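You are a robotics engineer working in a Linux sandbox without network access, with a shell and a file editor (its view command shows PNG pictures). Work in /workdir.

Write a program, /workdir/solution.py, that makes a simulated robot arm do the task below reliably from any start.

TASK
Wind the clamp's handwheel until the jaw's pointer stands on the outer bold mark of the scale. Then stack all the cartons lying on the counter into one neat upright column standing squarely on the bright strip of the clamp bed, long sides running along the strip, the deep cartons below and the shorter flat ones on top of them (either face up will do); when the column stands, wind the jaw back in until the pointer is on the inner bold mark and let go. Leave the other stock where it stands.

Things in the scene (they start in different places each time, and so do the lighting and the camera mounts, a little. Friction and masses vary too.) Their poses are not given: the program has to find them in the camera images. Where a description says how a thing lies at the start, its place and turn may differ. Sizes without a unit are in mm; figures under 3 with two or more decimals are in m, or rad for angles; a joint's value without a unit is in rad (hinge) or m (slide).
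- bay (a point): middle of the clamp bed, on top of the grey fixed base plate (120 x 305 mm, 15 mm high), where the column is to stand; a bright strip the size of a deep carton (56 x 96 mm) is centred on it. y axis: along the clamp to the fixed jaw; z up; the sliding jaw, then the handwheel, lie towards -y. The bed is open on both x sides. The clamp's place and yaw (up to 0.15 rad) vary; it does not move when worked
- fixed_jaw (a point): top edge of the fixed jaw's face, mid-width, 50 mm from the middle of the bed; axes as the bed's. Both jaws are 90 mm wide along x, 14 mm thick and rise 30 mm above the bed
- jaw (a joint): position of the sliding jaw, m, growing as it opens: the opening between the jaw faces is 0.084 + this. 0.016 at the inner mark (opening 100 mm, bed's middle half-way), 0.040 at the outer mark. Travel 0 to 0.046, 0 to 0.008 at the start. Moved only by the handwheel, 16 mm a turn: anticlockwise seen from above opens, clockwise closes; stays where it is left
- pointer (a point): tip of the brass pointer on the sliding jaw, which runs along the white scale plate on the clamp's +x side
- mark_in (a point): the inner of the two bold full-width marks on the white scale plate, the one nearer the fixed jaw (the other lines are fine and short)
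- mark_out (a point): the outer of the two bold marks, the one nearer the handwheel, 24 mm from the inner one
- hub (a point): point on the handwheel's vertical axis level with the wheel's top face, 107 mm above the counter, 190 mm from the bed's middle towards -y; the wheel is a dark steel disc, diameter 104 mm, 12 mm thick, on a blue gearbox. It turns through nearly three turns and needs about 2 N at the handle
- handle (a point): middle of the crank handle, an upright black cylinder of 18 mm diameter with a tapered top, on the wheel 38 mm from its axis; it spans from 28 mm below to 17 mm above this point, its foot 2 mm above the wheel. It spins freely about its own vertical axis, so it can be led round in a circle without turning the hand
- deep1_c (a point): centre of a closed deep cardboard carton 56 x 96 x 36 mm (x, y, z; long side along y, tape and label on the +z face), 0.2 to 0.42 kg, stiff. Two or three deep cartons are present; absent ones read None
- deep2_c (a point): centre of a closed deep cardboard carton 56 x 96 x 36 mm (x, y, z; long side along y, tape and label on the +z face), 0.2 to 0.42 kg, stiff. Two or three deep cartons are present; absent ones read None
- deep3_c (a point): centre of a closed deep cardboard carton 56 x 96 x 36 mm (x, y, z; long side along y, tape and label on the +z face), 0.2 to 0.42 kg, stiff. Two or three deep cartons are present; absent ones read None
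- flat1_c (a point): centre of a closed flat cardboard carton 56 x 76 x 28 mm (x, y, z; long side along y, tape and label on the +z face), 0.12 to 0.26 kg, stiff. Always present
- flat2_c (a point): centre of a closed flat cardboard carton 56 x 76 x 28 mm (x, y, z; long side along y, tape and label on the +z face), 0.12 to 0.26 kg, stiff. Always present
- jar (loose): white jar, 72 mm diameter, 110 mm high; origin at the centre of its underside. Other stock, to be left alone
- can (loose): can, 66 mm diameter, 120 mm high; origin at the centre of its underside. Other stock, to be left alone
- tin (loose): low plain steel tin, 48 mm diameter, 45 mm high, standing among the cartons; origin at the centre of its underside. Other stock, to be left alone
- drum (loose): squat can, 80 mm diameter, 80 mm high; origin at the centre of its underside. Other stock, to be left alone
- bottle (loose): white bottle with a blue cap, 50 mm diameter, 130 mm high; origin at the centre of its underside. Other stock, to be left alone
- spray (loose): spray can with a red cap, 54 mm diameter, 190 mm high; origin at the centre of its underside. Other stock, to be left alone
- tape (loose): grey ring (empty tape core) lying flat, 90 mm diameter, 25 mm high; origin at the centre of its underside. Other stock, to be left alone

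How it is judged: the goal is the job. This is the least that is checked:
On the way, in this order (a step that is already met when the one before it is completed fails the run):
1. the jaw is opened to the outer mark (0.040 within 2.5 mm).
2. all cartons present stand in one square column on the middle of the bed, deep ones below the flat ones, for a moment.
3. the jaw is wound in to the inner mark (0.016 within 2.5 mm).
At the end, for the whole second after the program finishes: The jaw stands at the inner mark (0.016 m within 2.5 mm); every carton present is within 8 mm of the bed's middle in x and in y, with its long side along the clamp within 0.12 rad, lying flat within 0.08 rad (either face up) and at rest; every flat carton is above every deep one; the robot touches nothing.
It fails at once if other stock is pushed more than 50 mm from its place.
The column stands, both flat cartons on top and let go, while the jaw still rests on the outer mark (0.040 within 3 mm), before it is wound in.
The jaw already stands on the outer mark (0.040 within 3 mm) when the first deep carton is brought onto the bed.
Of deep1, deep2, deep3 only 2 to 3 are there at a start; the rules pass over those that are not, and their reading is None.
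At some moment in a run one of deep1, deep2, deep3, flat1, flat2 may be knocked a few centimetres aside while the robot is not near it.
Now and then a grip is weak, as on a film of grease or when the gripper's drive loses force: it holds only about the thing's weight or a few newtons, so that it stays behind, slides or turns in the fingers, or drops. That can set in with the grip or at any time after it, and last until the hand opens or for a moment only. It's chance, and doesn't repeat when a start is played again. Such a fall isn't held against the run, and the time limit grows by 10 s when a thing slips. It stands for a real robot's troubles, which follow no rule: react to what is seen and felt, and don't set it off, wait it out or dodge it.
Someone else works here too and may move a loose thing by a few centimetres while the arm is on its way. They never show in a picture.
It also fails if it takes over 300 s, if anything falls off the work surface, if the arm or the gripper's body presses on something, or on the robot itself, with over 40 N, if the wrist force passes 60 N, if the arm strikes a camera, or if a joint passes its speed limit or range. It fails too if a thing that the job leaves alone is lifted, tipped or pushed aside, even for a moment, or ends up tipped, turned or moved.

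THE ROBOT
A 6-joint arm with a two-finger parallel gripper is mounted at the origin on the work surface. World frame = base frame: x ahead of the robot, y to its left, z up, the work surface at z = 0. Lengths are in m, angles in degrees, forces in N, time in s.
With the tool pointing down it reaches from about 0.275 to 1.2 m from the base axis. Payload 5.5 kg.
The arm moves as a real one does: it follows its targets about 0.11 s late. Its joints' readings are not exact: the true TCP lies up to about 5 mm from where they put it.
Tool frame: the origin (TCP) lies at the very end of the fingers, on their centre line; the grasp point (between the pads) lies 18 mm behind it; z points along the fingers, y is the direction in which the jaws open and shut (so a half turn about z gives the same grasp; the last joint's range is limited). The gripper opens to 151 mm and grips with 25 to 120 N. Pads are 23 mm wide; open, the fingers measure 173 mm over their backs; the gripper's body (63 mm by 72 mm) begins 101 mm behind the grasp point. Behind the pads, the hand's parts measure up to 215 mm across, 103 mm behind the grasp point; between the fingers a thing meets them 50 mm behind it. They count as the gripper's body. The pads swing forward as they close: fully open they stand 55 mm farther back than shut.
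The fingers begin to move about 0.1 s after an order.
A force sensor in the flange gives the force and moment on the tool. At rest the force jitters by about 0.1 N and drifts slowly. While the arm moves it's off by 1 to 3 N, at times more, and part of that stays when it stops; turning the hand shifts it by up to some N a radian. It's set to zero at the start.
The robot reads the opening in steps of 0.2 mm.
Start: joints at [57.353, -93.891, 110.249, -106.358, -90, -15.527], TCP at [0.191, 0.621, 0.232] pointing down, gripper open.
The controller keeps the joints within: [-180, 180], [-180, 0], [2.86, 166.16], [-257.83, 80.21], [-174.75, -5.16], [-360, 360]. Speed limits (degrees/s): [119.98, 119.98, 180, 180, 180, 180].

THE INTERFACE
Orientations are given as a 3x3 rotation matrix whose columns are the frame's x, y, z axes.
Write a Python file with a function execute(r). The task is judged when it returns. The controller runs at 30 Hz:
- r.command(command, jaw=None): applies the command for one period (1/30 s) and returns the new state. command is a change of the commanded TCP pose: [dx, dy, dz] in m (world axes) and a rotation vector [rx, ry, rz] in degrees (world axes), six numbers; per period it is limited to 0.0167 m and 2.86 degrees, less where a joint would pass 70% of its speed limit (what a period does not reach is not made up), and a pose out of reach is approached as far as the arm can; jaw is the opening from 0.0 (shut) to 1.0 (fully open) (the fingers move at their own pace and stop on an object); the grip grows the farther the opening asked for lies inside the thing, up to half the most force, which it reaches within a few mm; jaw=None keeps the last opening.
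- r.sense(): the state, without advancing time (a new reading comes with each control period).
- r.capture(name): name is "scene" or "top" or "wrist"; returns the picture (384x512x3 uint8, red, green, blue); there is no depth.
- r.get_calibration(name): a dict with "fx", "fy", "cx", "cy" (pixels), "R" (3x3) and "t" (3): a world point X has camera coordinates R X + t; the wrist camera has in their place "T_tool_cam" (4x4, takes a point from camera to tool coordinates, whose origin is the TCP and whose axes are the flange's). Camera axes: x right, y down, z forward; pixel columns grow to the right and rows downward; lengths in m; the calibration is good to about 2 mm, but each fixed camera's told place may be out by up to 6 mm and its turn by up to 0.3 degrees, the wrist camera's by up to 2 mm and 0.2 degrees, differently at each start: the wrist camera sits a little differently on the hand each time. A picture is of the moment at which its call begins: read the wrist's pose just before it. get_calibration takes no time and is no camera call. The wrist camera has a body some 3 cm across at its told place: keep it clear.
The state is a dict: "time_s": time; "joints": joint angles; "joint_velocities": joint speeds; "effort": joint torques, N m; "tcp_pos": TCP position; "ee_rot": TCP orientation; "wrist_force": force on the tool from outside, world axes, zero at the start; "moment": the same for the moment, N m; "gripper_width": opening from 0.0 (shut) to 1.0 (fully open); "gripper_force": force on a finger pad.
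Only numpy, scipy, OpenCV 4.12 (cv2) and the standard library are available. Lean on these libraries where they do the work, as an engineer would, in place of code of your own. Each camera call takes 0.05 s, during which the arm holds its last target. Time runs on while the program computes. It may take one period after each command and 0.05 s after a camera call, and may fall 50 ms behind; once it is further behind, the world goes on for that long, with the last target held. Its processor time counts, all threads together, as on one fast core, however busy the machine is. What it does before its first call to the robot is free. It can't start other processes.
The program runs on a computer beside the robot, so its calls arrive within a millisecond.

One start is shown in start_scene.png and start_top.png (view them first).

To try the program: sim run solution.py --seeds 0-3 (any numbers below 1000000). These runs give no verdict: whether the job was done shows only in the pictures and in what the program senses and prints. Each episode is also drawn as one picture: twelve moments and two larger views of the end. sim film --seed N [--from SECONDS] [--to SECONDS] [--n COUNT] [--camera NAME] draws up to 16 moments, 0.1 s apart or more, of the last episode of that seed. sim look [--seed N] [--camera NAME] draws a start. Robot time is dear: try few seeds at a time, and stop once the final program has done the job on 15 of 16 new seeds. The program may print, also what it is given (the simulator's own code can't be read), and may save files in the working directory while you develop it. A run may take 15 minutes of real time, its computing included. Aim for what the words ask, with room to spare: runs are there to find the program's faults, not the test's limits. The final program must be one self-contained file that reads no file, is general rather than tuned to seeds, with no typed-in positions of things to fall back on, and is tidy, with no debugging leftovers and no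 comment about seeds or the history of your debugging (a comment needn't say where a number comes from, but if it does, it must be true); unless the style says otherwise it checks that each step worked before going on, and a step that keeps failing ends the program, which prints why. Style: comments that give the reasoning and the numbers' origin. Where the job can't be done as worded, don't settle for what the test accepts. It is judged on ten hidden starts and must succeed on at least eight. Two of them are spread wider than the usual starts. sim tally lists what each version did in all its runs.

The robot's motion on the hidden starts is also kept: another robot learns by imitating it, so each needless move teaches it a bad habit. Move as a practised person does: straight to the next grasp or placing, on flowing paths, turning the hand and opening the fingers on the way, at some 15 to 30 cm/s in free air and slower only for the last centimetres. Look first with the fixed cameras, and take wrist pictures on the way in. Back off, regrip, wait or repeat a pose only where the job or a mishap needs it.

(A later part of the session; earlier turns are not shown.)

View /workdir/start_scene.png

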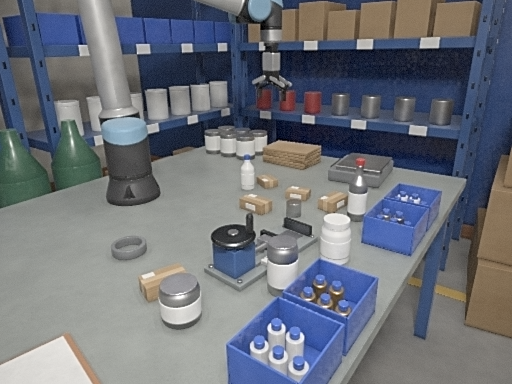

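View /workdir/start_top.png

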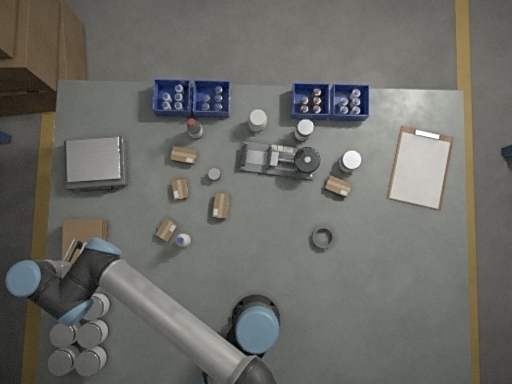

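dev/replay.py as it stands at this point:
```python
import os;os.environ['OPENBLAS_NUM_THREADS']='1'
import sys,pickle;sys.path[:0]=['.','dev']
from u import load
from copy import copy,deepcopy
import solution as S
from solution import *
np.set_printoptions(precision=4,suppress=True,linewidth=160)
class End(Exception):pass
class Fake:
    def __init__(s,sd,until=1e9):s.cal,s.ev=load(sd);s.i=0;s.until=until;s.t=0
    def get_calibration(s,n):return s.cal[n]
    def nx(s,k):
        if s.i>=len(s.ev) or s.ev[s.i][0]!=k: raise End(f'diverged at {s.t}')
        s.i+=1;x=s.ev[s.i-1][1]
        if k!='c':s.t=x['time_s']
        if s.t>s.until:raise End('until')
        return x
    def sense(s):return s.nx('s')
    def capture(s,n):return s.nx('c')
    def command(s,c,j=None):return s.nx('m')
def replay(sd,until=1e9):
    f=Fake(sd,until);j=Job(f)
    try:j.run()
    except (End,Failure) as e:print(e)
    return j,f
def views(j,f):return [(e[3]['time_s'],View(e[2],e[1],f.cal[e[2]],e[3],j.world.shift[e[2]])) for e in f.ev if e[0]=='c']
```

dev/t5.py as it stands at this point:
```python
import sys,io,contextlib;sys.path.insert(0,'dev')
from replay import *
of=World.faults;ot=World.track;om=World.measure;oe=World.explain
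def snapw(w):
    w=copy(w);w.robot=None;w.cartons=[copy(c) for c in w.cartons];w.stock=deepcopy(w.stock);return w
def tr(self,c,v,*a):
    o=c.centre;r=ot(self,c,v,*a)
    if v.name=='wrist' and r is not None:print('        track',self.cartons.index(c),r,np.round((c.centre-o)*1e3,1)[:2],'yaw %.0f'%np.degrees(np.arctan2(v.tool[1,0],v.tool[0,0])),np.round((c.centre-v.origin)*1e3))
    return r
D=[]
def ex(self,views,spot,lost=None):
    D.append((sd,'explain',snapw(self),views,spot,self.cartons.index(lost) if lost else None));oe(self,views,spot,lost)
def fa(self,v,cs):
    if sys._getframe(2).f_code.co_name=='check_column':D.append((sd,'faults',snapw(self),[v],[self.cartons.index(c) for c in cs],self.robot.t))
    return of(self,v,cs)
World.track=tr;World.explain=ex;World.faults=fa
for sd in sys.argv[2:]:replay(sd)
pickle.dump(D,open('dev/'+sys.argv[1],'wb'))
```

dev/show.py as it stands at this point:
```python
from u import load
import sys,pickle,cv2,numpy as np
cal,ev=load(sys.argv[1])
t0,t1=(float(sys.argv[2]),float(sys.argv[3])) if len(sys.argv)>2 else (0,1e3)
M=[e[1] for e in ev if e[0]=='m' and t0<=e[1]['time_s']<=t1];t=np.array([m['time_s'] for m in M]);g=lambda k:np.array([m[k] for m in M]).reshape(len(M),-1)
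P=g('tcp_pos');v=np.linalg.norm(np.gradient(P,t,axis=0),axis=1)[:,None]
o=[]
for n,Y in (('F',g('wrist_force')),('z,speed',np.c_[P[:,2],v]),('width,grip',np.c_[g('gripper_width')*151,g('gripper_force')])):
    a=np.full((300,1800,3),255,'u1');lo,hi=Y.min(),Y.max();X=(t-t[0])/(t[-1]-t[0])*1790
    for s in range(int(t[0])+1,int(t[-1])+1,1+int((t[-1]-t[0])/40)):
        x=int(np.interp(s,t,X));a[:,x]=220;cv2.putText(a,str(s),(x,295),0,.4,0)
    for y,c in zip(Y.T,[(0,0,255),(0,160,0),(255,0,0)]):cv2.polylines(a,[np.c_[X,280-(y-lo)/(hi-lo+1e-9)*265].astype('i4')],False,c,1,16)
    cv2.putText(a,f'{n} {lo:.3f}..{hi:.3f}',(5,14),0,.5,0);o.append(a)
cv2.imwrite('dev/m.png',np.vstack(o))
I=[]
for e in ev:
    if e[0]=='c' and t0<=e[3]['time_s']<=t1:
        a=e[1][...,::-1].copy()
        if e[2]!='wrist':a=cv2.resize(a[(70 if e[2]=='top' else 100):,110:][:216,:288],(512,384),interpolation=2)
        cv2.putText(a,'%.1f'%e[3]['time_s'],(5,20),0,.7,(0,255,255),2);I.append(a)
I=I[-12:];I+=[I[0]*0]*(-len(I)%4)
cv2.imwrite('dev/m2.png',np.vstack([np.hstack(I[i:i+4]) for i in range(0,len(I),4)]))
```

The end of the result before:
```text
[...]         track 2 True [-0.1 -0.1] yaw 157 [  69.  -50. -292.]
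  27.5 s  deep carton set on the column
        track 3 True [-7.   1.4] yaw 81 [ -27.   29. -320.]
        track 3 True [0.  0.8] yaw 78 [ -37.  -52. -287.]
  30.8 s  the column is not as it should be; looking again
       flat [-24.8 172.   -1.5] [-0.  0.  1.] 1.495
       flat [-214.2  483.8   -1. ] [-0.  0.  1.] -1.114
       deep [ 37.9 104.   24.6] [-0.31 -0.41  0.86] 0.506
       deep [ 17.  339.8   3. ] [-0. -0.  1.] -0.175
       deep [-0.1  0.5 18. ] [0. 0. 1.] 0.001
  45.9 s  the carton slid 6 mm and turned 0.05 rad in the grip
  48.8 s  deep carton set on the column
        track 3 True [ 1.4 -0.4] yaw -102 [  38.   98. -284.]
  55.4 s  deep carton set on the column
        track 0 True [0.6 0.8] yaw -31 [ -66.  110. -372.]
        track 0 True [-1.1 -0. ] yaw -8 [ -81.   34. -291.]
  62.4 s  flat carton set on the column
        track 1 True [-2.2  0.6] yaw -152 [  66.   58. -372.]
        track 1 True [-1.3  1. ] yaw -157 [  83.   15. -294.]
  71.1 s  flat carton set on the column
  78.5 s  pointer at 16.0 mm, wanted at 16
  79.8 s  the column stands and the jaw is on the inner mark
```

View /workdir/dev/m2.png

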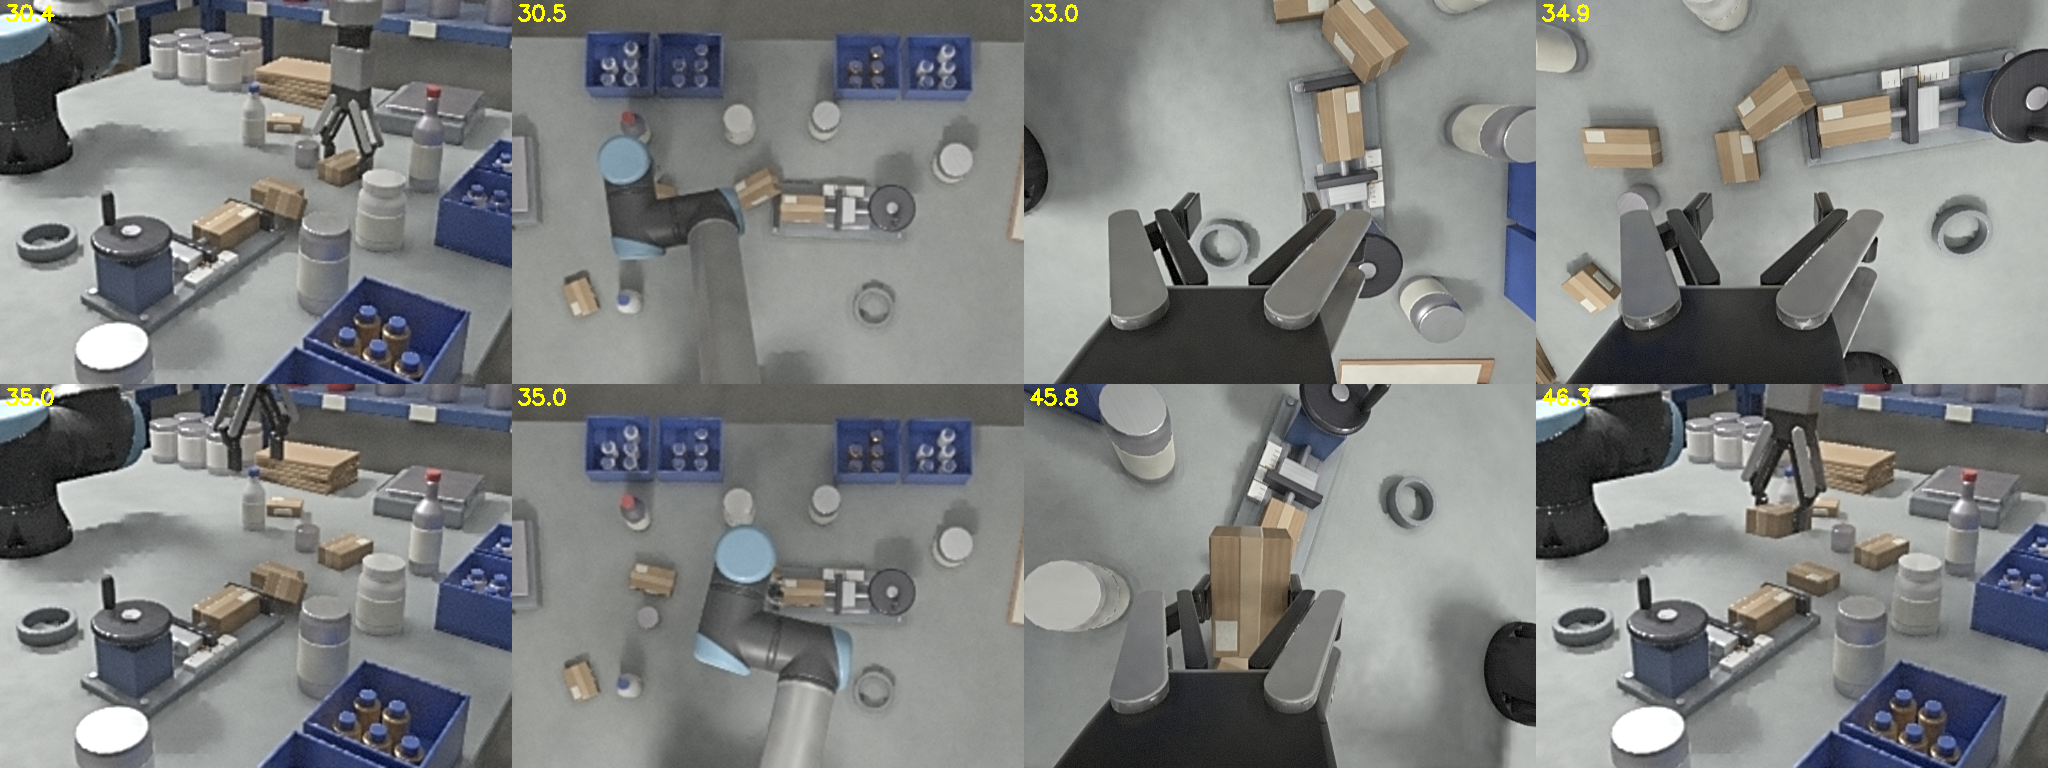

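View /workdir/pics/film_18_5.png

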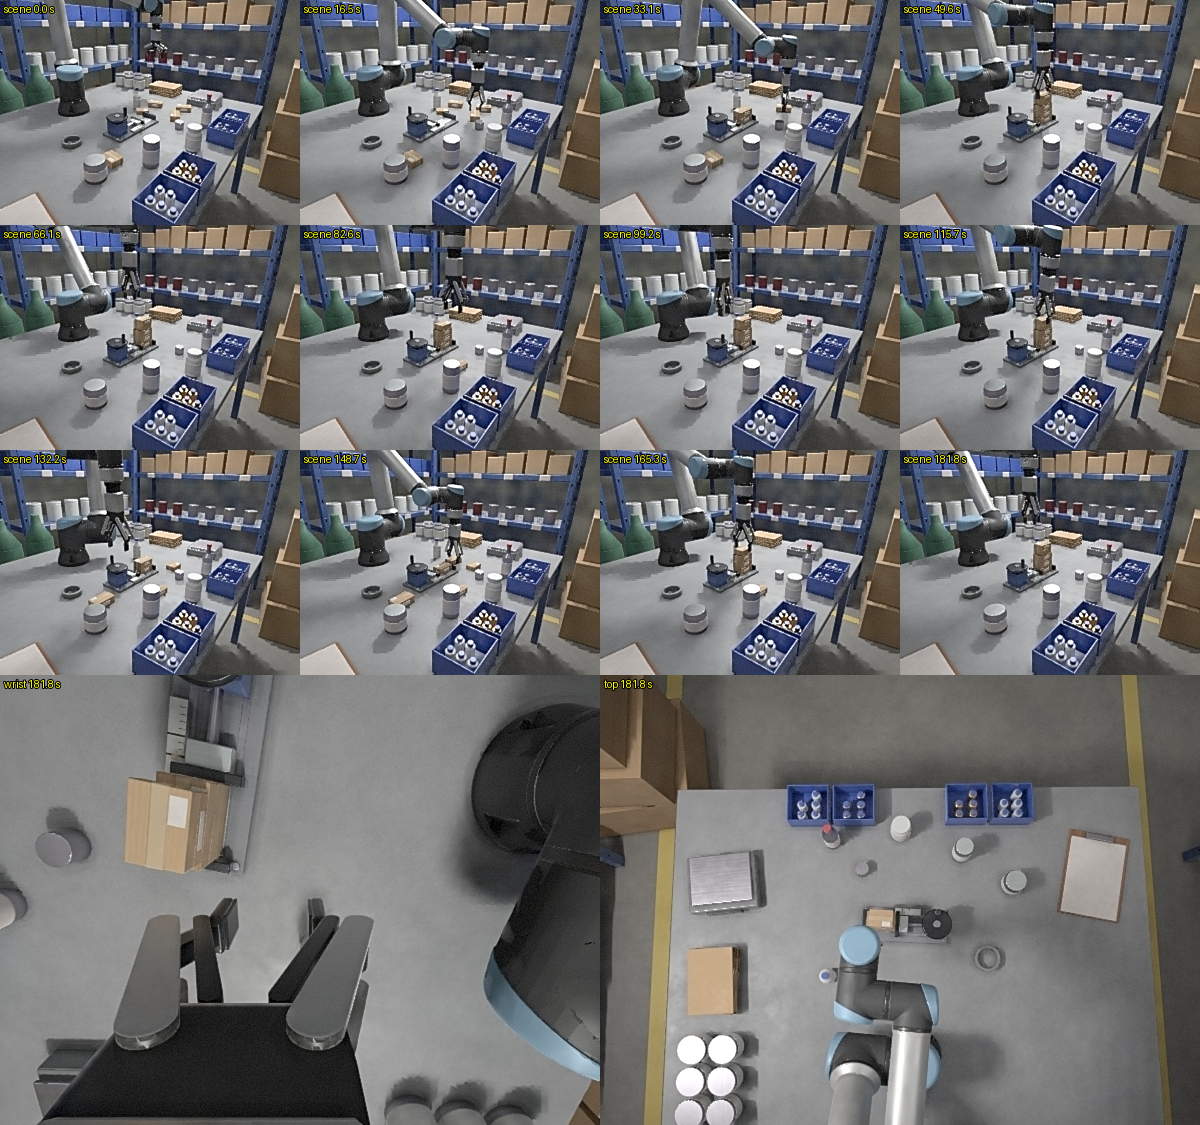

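```bash
cd /workdir; sim film --seed 12 --from 24.5 --to 29.5 --n 12 --camera wrist; python3 - <<'E'
import sys;sys.path.insert(0,'dev')
from replay import *
import io
# salvage the truncated recordings
class U(pickle._Unpickler):pass
for sd in (5,12):
    u=U(open(f'dev/logs/s{sd}.pkl','rb'))
    try:u.load()
    except Exception as e:pass
    al=[x for st in u.metastack+[u.stack] for x in st]
    cal=[x for x in al if isinstance(x,dict) and 'top' in x][0];ev=[x for x in al if isinstance(x,list) and len(x)>100][0]
    ev=ev+[x for x in al if isinstance(x,tuple) and len(x)>1 and isinstance(x[0],str) and x[0] in 'smc'][:-8]
    import os;os.remove(f'dev/logs/s{sd}.pkl');os.mkdir(f'dev/logs/s{sd}.pkl')
    for i in range(0,len(ev),500):pickle.dump((cal,ev[i:i+500]),open(f'dev/logs/s{sd}.pkl/{i:06d}','wb'))
E
python3 dev/t5.py D2.pkl 5 12 | grep -i 'diverg'; cat > dev/t6.py <<'E'
import sys;sys.path.insert(0,'dev')
from replay import *
D=pickle.load(open('dev/D2.pkl','rb'));o=[]
for sd,k,w,V,idx,t in D:
    if k=='faults' and w.faults(V[0],[w.cartons[i] for i in idx]) and V[0].name=='wrist':
        v=V[0];print(sd,t,v.name);o.append(np.hstack([v.image[...,::-1],cv2.applyColorMap(np.clip(v.brown*1275,0,255).astype('u1'),2),np.dstack([v.cardboard*255,w.drawn(v,w.cartons)*255,(v.clear*100).astype('u1')])]))
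        m=w.drawn(v,[w.cartons[idx[-1]]],-.004)>0;print(np.percentile(v.image[m],[10,30,50,90],axis=0),np.percentile(v.brown[m],[10,30,50,90]))
cv2.imwrite('dev/m.png',np.vstack(o))
E
python3 dev/t6.py; cp $(ls -t pics/part* | head -1) dev/a.png
```

View /workdir/dev/m.png

View /workdir/dev/a.png

```text
picture: /workdir/pics/part_1_12.png
diverged at 147.9917
diverged at 134.725
Traceback (most recent call last):
  File "/workdir/dev/t6.py", line 8, in <module>
    cv2.imwrite('dev/m.png',np.vstack(o))
                            ~~~~~~~~~^^^
ValueError: need at least one array to concatenate
```

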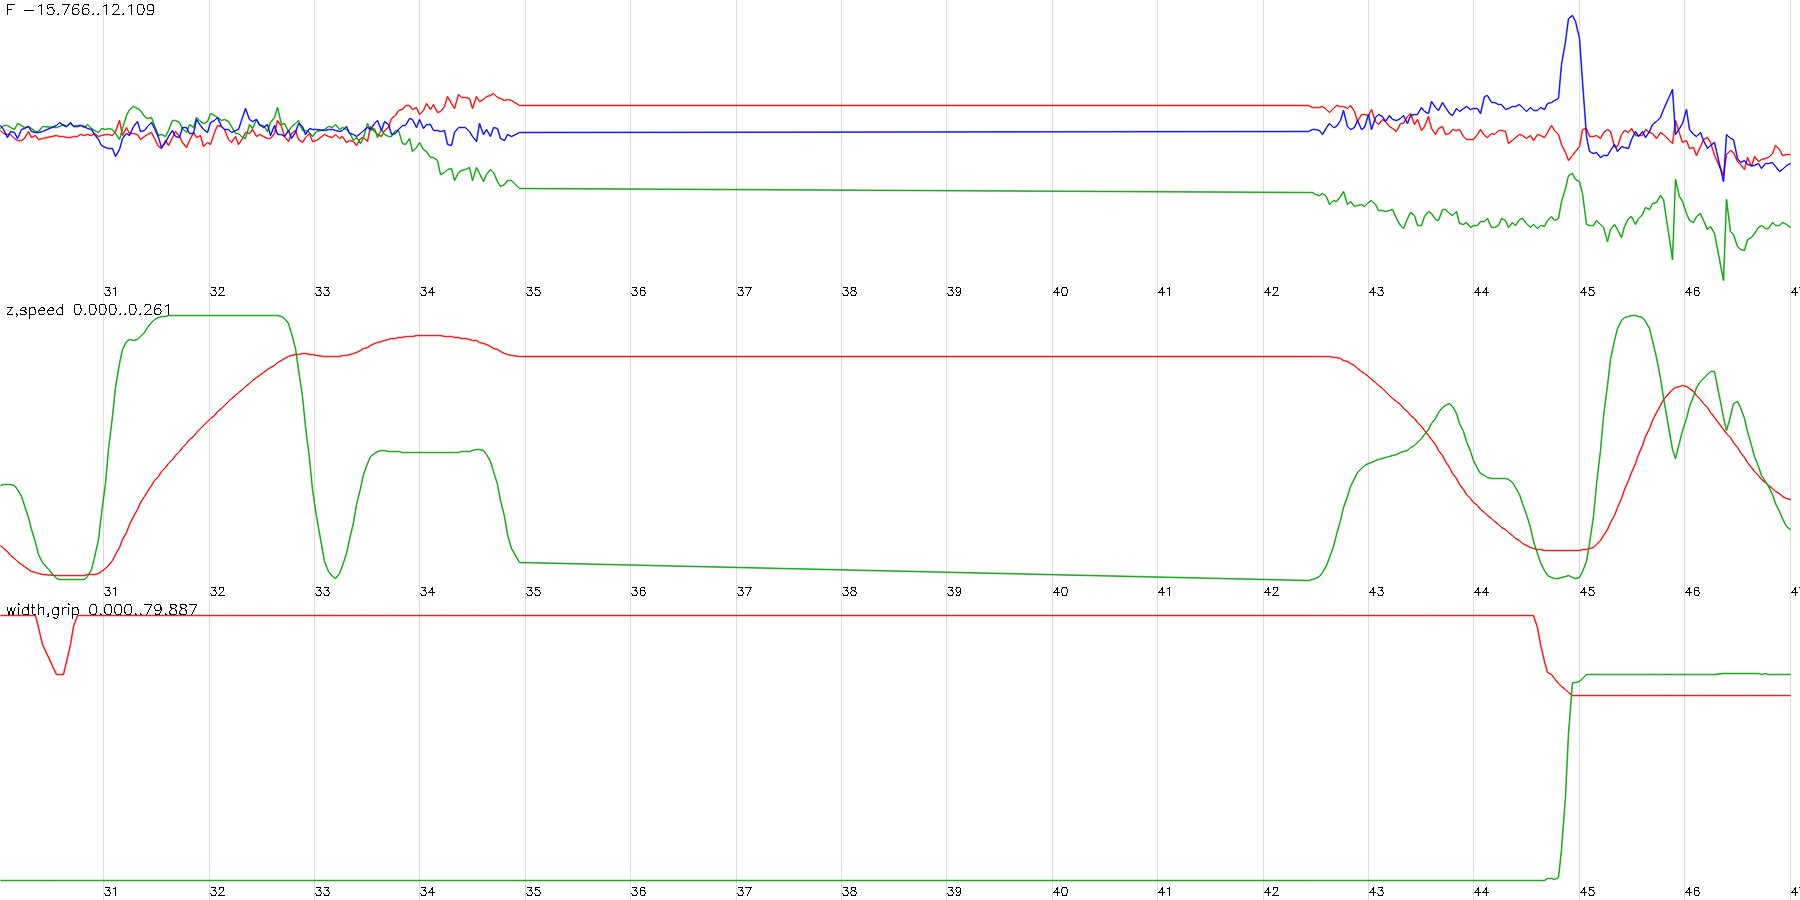

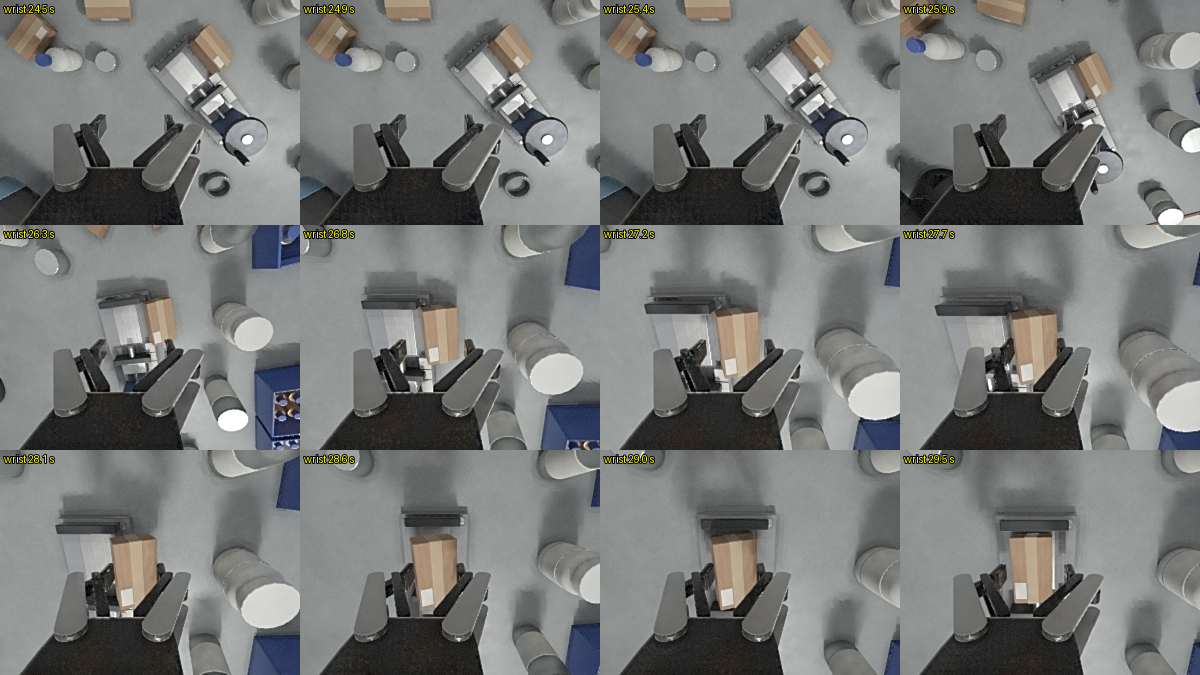

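```bash
cd /workdir; cat >> dev/replay.py <<'E'
def crop(v,cs,focus=None,N=384,card=False):
    P=v.project(np.vstack([c.corners() for c in (focus or cs)]));m=(P.min(0)+P.max(0))/2;k=N/(np.ptp(P,axis=0).max()*1.7);M=np.array([[k,0,N/2-k*m[0]],[0,k,N/2-k*m[1]]])
    a=cv2.warpAffine(v.image,M,(N,N),flags=2)
    if card:a[...,2]=cv2.warpAffine(v.cardboard*255,M,(N,N),flags=0)
    for c in cs:
        for q in c.edges(v,True)[1]:cv2.circle(a,tuple(((q-m)*k+N/2).round().astype(int).tolist()),1,(0,255,0),-1)
    return a[...,::-1]
def sheet(o,n,f='dev/m.png'):
    o=o+[o[0]*0]*(-len(o)%n);cv2.imwrite(f,np.vstack([np.hstack(o[i:i+n]) for i in range(0,len(o),n)]))
E
cat > dev/t6.py <<'E'
import sys;sys.path.insert(0,'dev')
from replay import *
D=pickle.load(open('dev/D2.pkl','rb'));o=[];p=[]
for sd,k,w,V,idx,t in D:
    if k=='faults':
        F=w.faults(V[0],[w.cartons[i] for i in idx])
        if F:print(sd,t,V[0].name,[c.centre[2] for c in F]);o.append(crop(V[0],F,[w.cartons[i] for i in idx],card=True))
    elif len(p)<30:
        w.explain(V,idx,None if t is None else w.cartons[t]);cs=[c for c in w.cartons if w.on_bed(c)];p.append([crop(v,cs) for v in V]+[o[0]*0])
o=o[:5]+[o[0]*0]*(5-len(o))
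print(len(p));sheet(o+p[0]+p[4]+p[6],5)
E
python3 dev/t6.py; python3 dev/show.py 5 12 15
```

View /workdir/dev/m.png

View /workdir/dev/m2.png

```text
5 60.025 scene [np.float64(0.16440729373392035)]
5 99.1333 scene [np.float64(0.16440729373392035)]
12 20.675 scene [np.float64(0.035908599534272535)]
12 68.5917 scene [np.float64(0.16790859953427253)]
7
```

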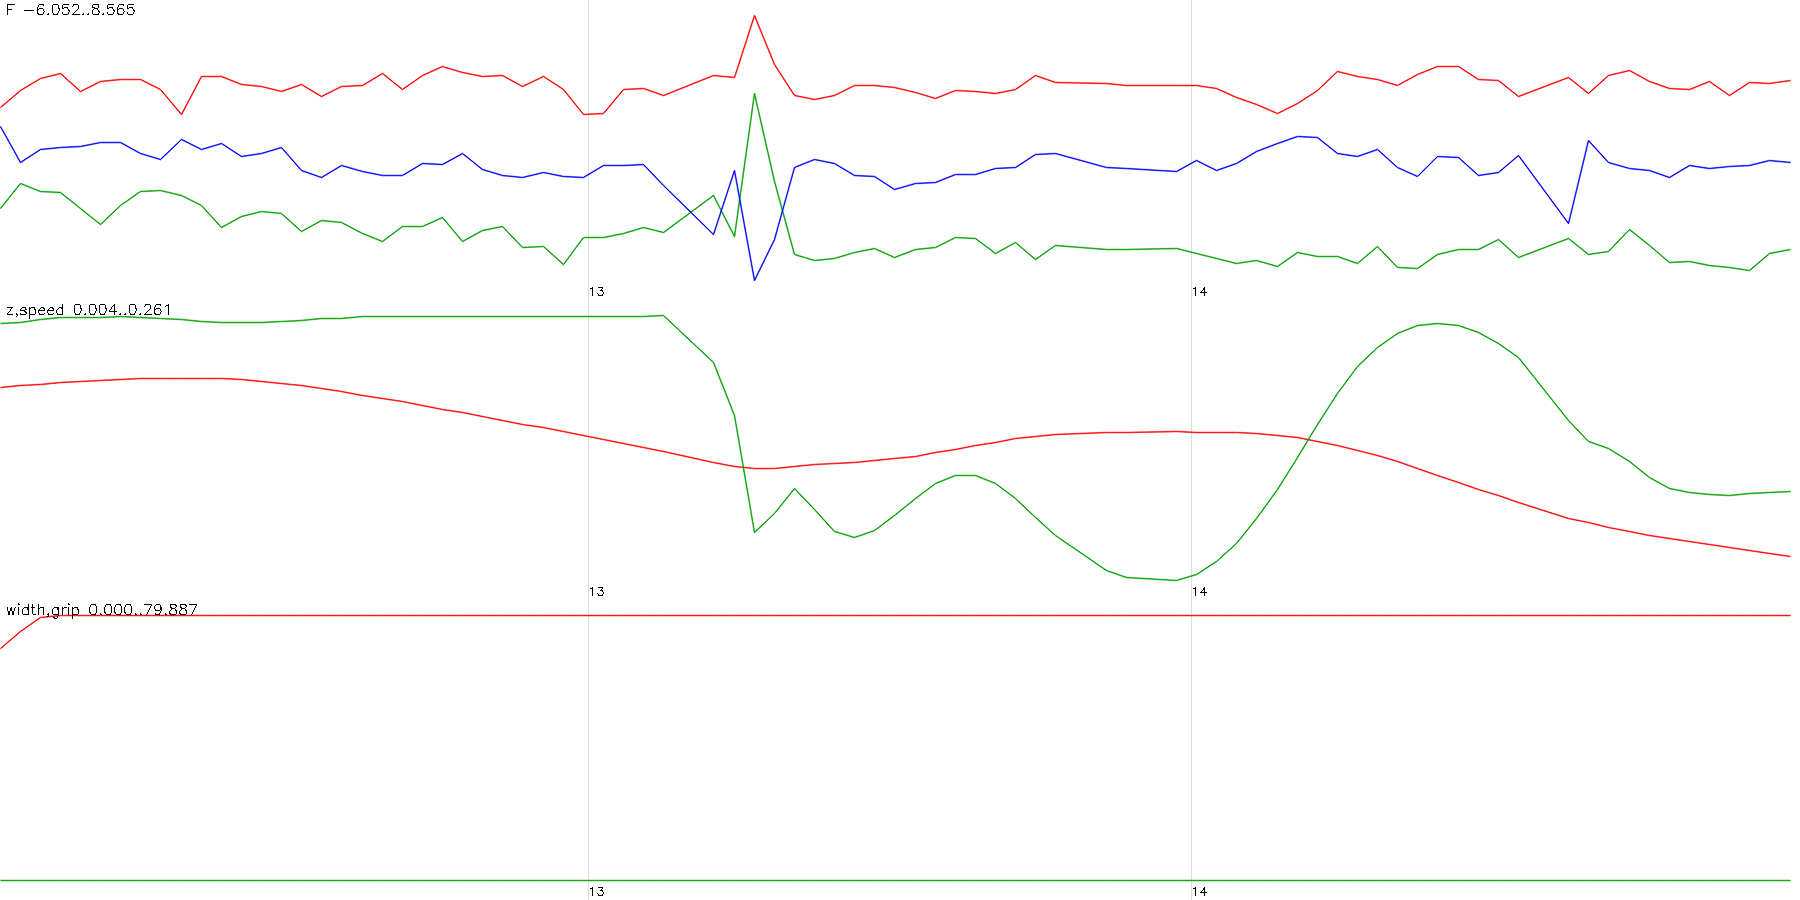

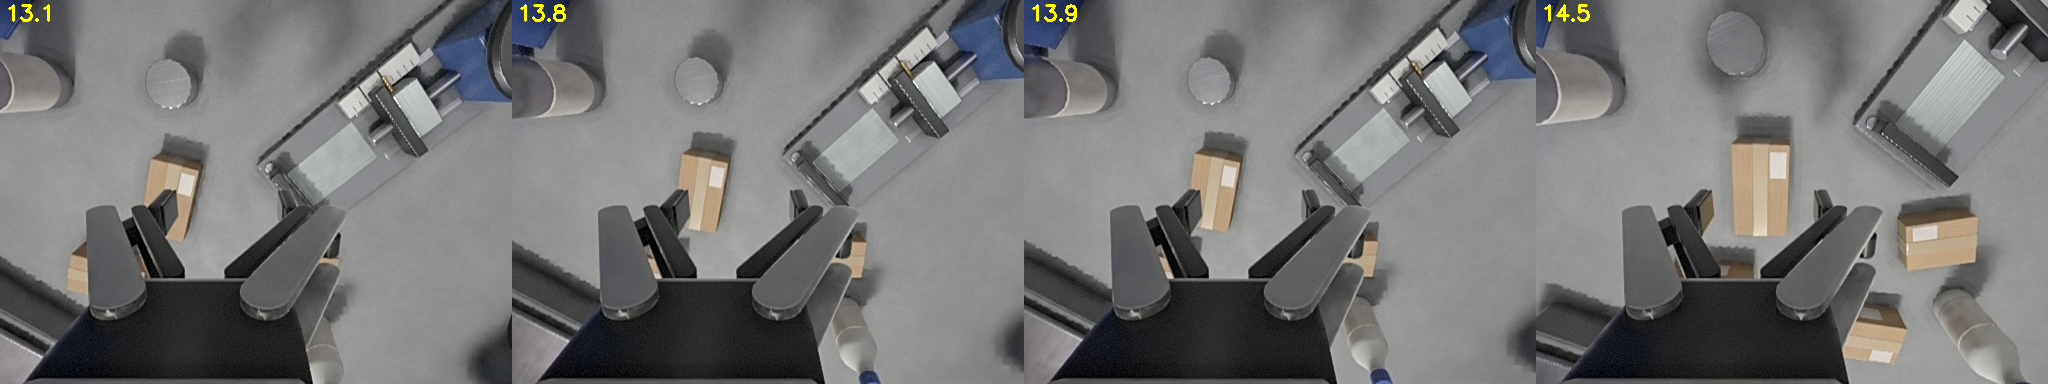

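```bash
cd /workdir; python3 -m cProfile -s cumtime dev/t6.py | head -40
```

View /workdir/dev/m.png

```text
5 60.025 scene [np.float64(0.16440729373392035)]
5 99.1333 scene [np.float64(0.16440729373392035)]
12 20.675 scene [np.float64(0.035908599534272535)]
12 68.5917 scene [np.float64(0.16790859953427253)]
7
         16878894 function calls (16862055 primitive calls) in 27.768 seconds

   Ordered by: cumulative time

   ncalls  tottime  percall  cumtime  percall filename:lineno(function)
    529/1    0.008    0.000   27.769   27.769 {built-in method builtins.exec}
        1    0.024    0.024   27.769   27.769 t6.py:1(<module>)
        7    0.019    0.003   25.150    3.593 solution.py:1127(explain)
       12    0.185    0.015   21.963    1.830 solution.py:1161(best_pose)
     1260    0.431    0.000   18.915    0.015 solution.py:652(fitted)
    19820    1.862    0.000    9.767    0.000 solution.py:633(edges)
   118705    0.482    0.000    5.853    0.000 solution.py:106(segment)
    19728    1.965    0.000    4.109    0.000 solution.py:261(find_edges)
      697    0.088    0.000    4.078    0.006 solution.py:1036(unhidden)
     4932    0.687    0.000    3.959    0.001 solution.py:287(pose_step)
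     4963    0.138    0.000    3.661    0.001 solution.py:487(surface)
    58907    0.819    0.000    3.414    0.000 solution.py:112(circle)
      125    0.264    0.002    3.271    0.026 solution.py:1079(faults)
   157270    2.314    0.000    3.234    0.000 _index_tricks_impl.py:344(__getitem__)
   119134    1.628    0.000    2.814    0.000 function_base.py:26(linspace)
    19728    0.443    0.000    2.452    0.000 solution.py:279(edge_slopes)
       72    0.006    0.000    1.974    0.027 __init__.py:1(<module>)
    59312    0.143    0.000    1.689    0.000 solution.py:255(sample)
   138525    0.458    0.000    1.473    0.000 solution.py:102(unit)
    59312    1.295    0.000    1.295    0.000 {remap}
   118705    0.739    0.000    1.273    0.000 _shape_base_impl.py:1211(tile)
    19728    0.354    0.000    1.185    0.000 numeric.py:1556(cross)
   321597    1.179    0.000    1.179    0.000 {method 'reduce' of 'numpy.ufunc' objects}
    19820    0.180    0.000    1.178    0.000 solution.py:198(normals)
     1272    0.590    0.000    1.148    0.001 solution.py:1172(merit)
    68303    1.094    0.000    1.094    0.000 solution.py:180(project)
   146192    0.625    0.000    1.049    0.000 _linalg.py:2623(norm)
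       16    0.098    0.006    1.034    0.065 solution.py:1145(stray_points)
    59227    0.038    0.000    0.882    0.000 {built-in method builtins.sorted}
     1008    0.002    0.000    0.844    0.001 solution.py:1186(<genexpr>)
```

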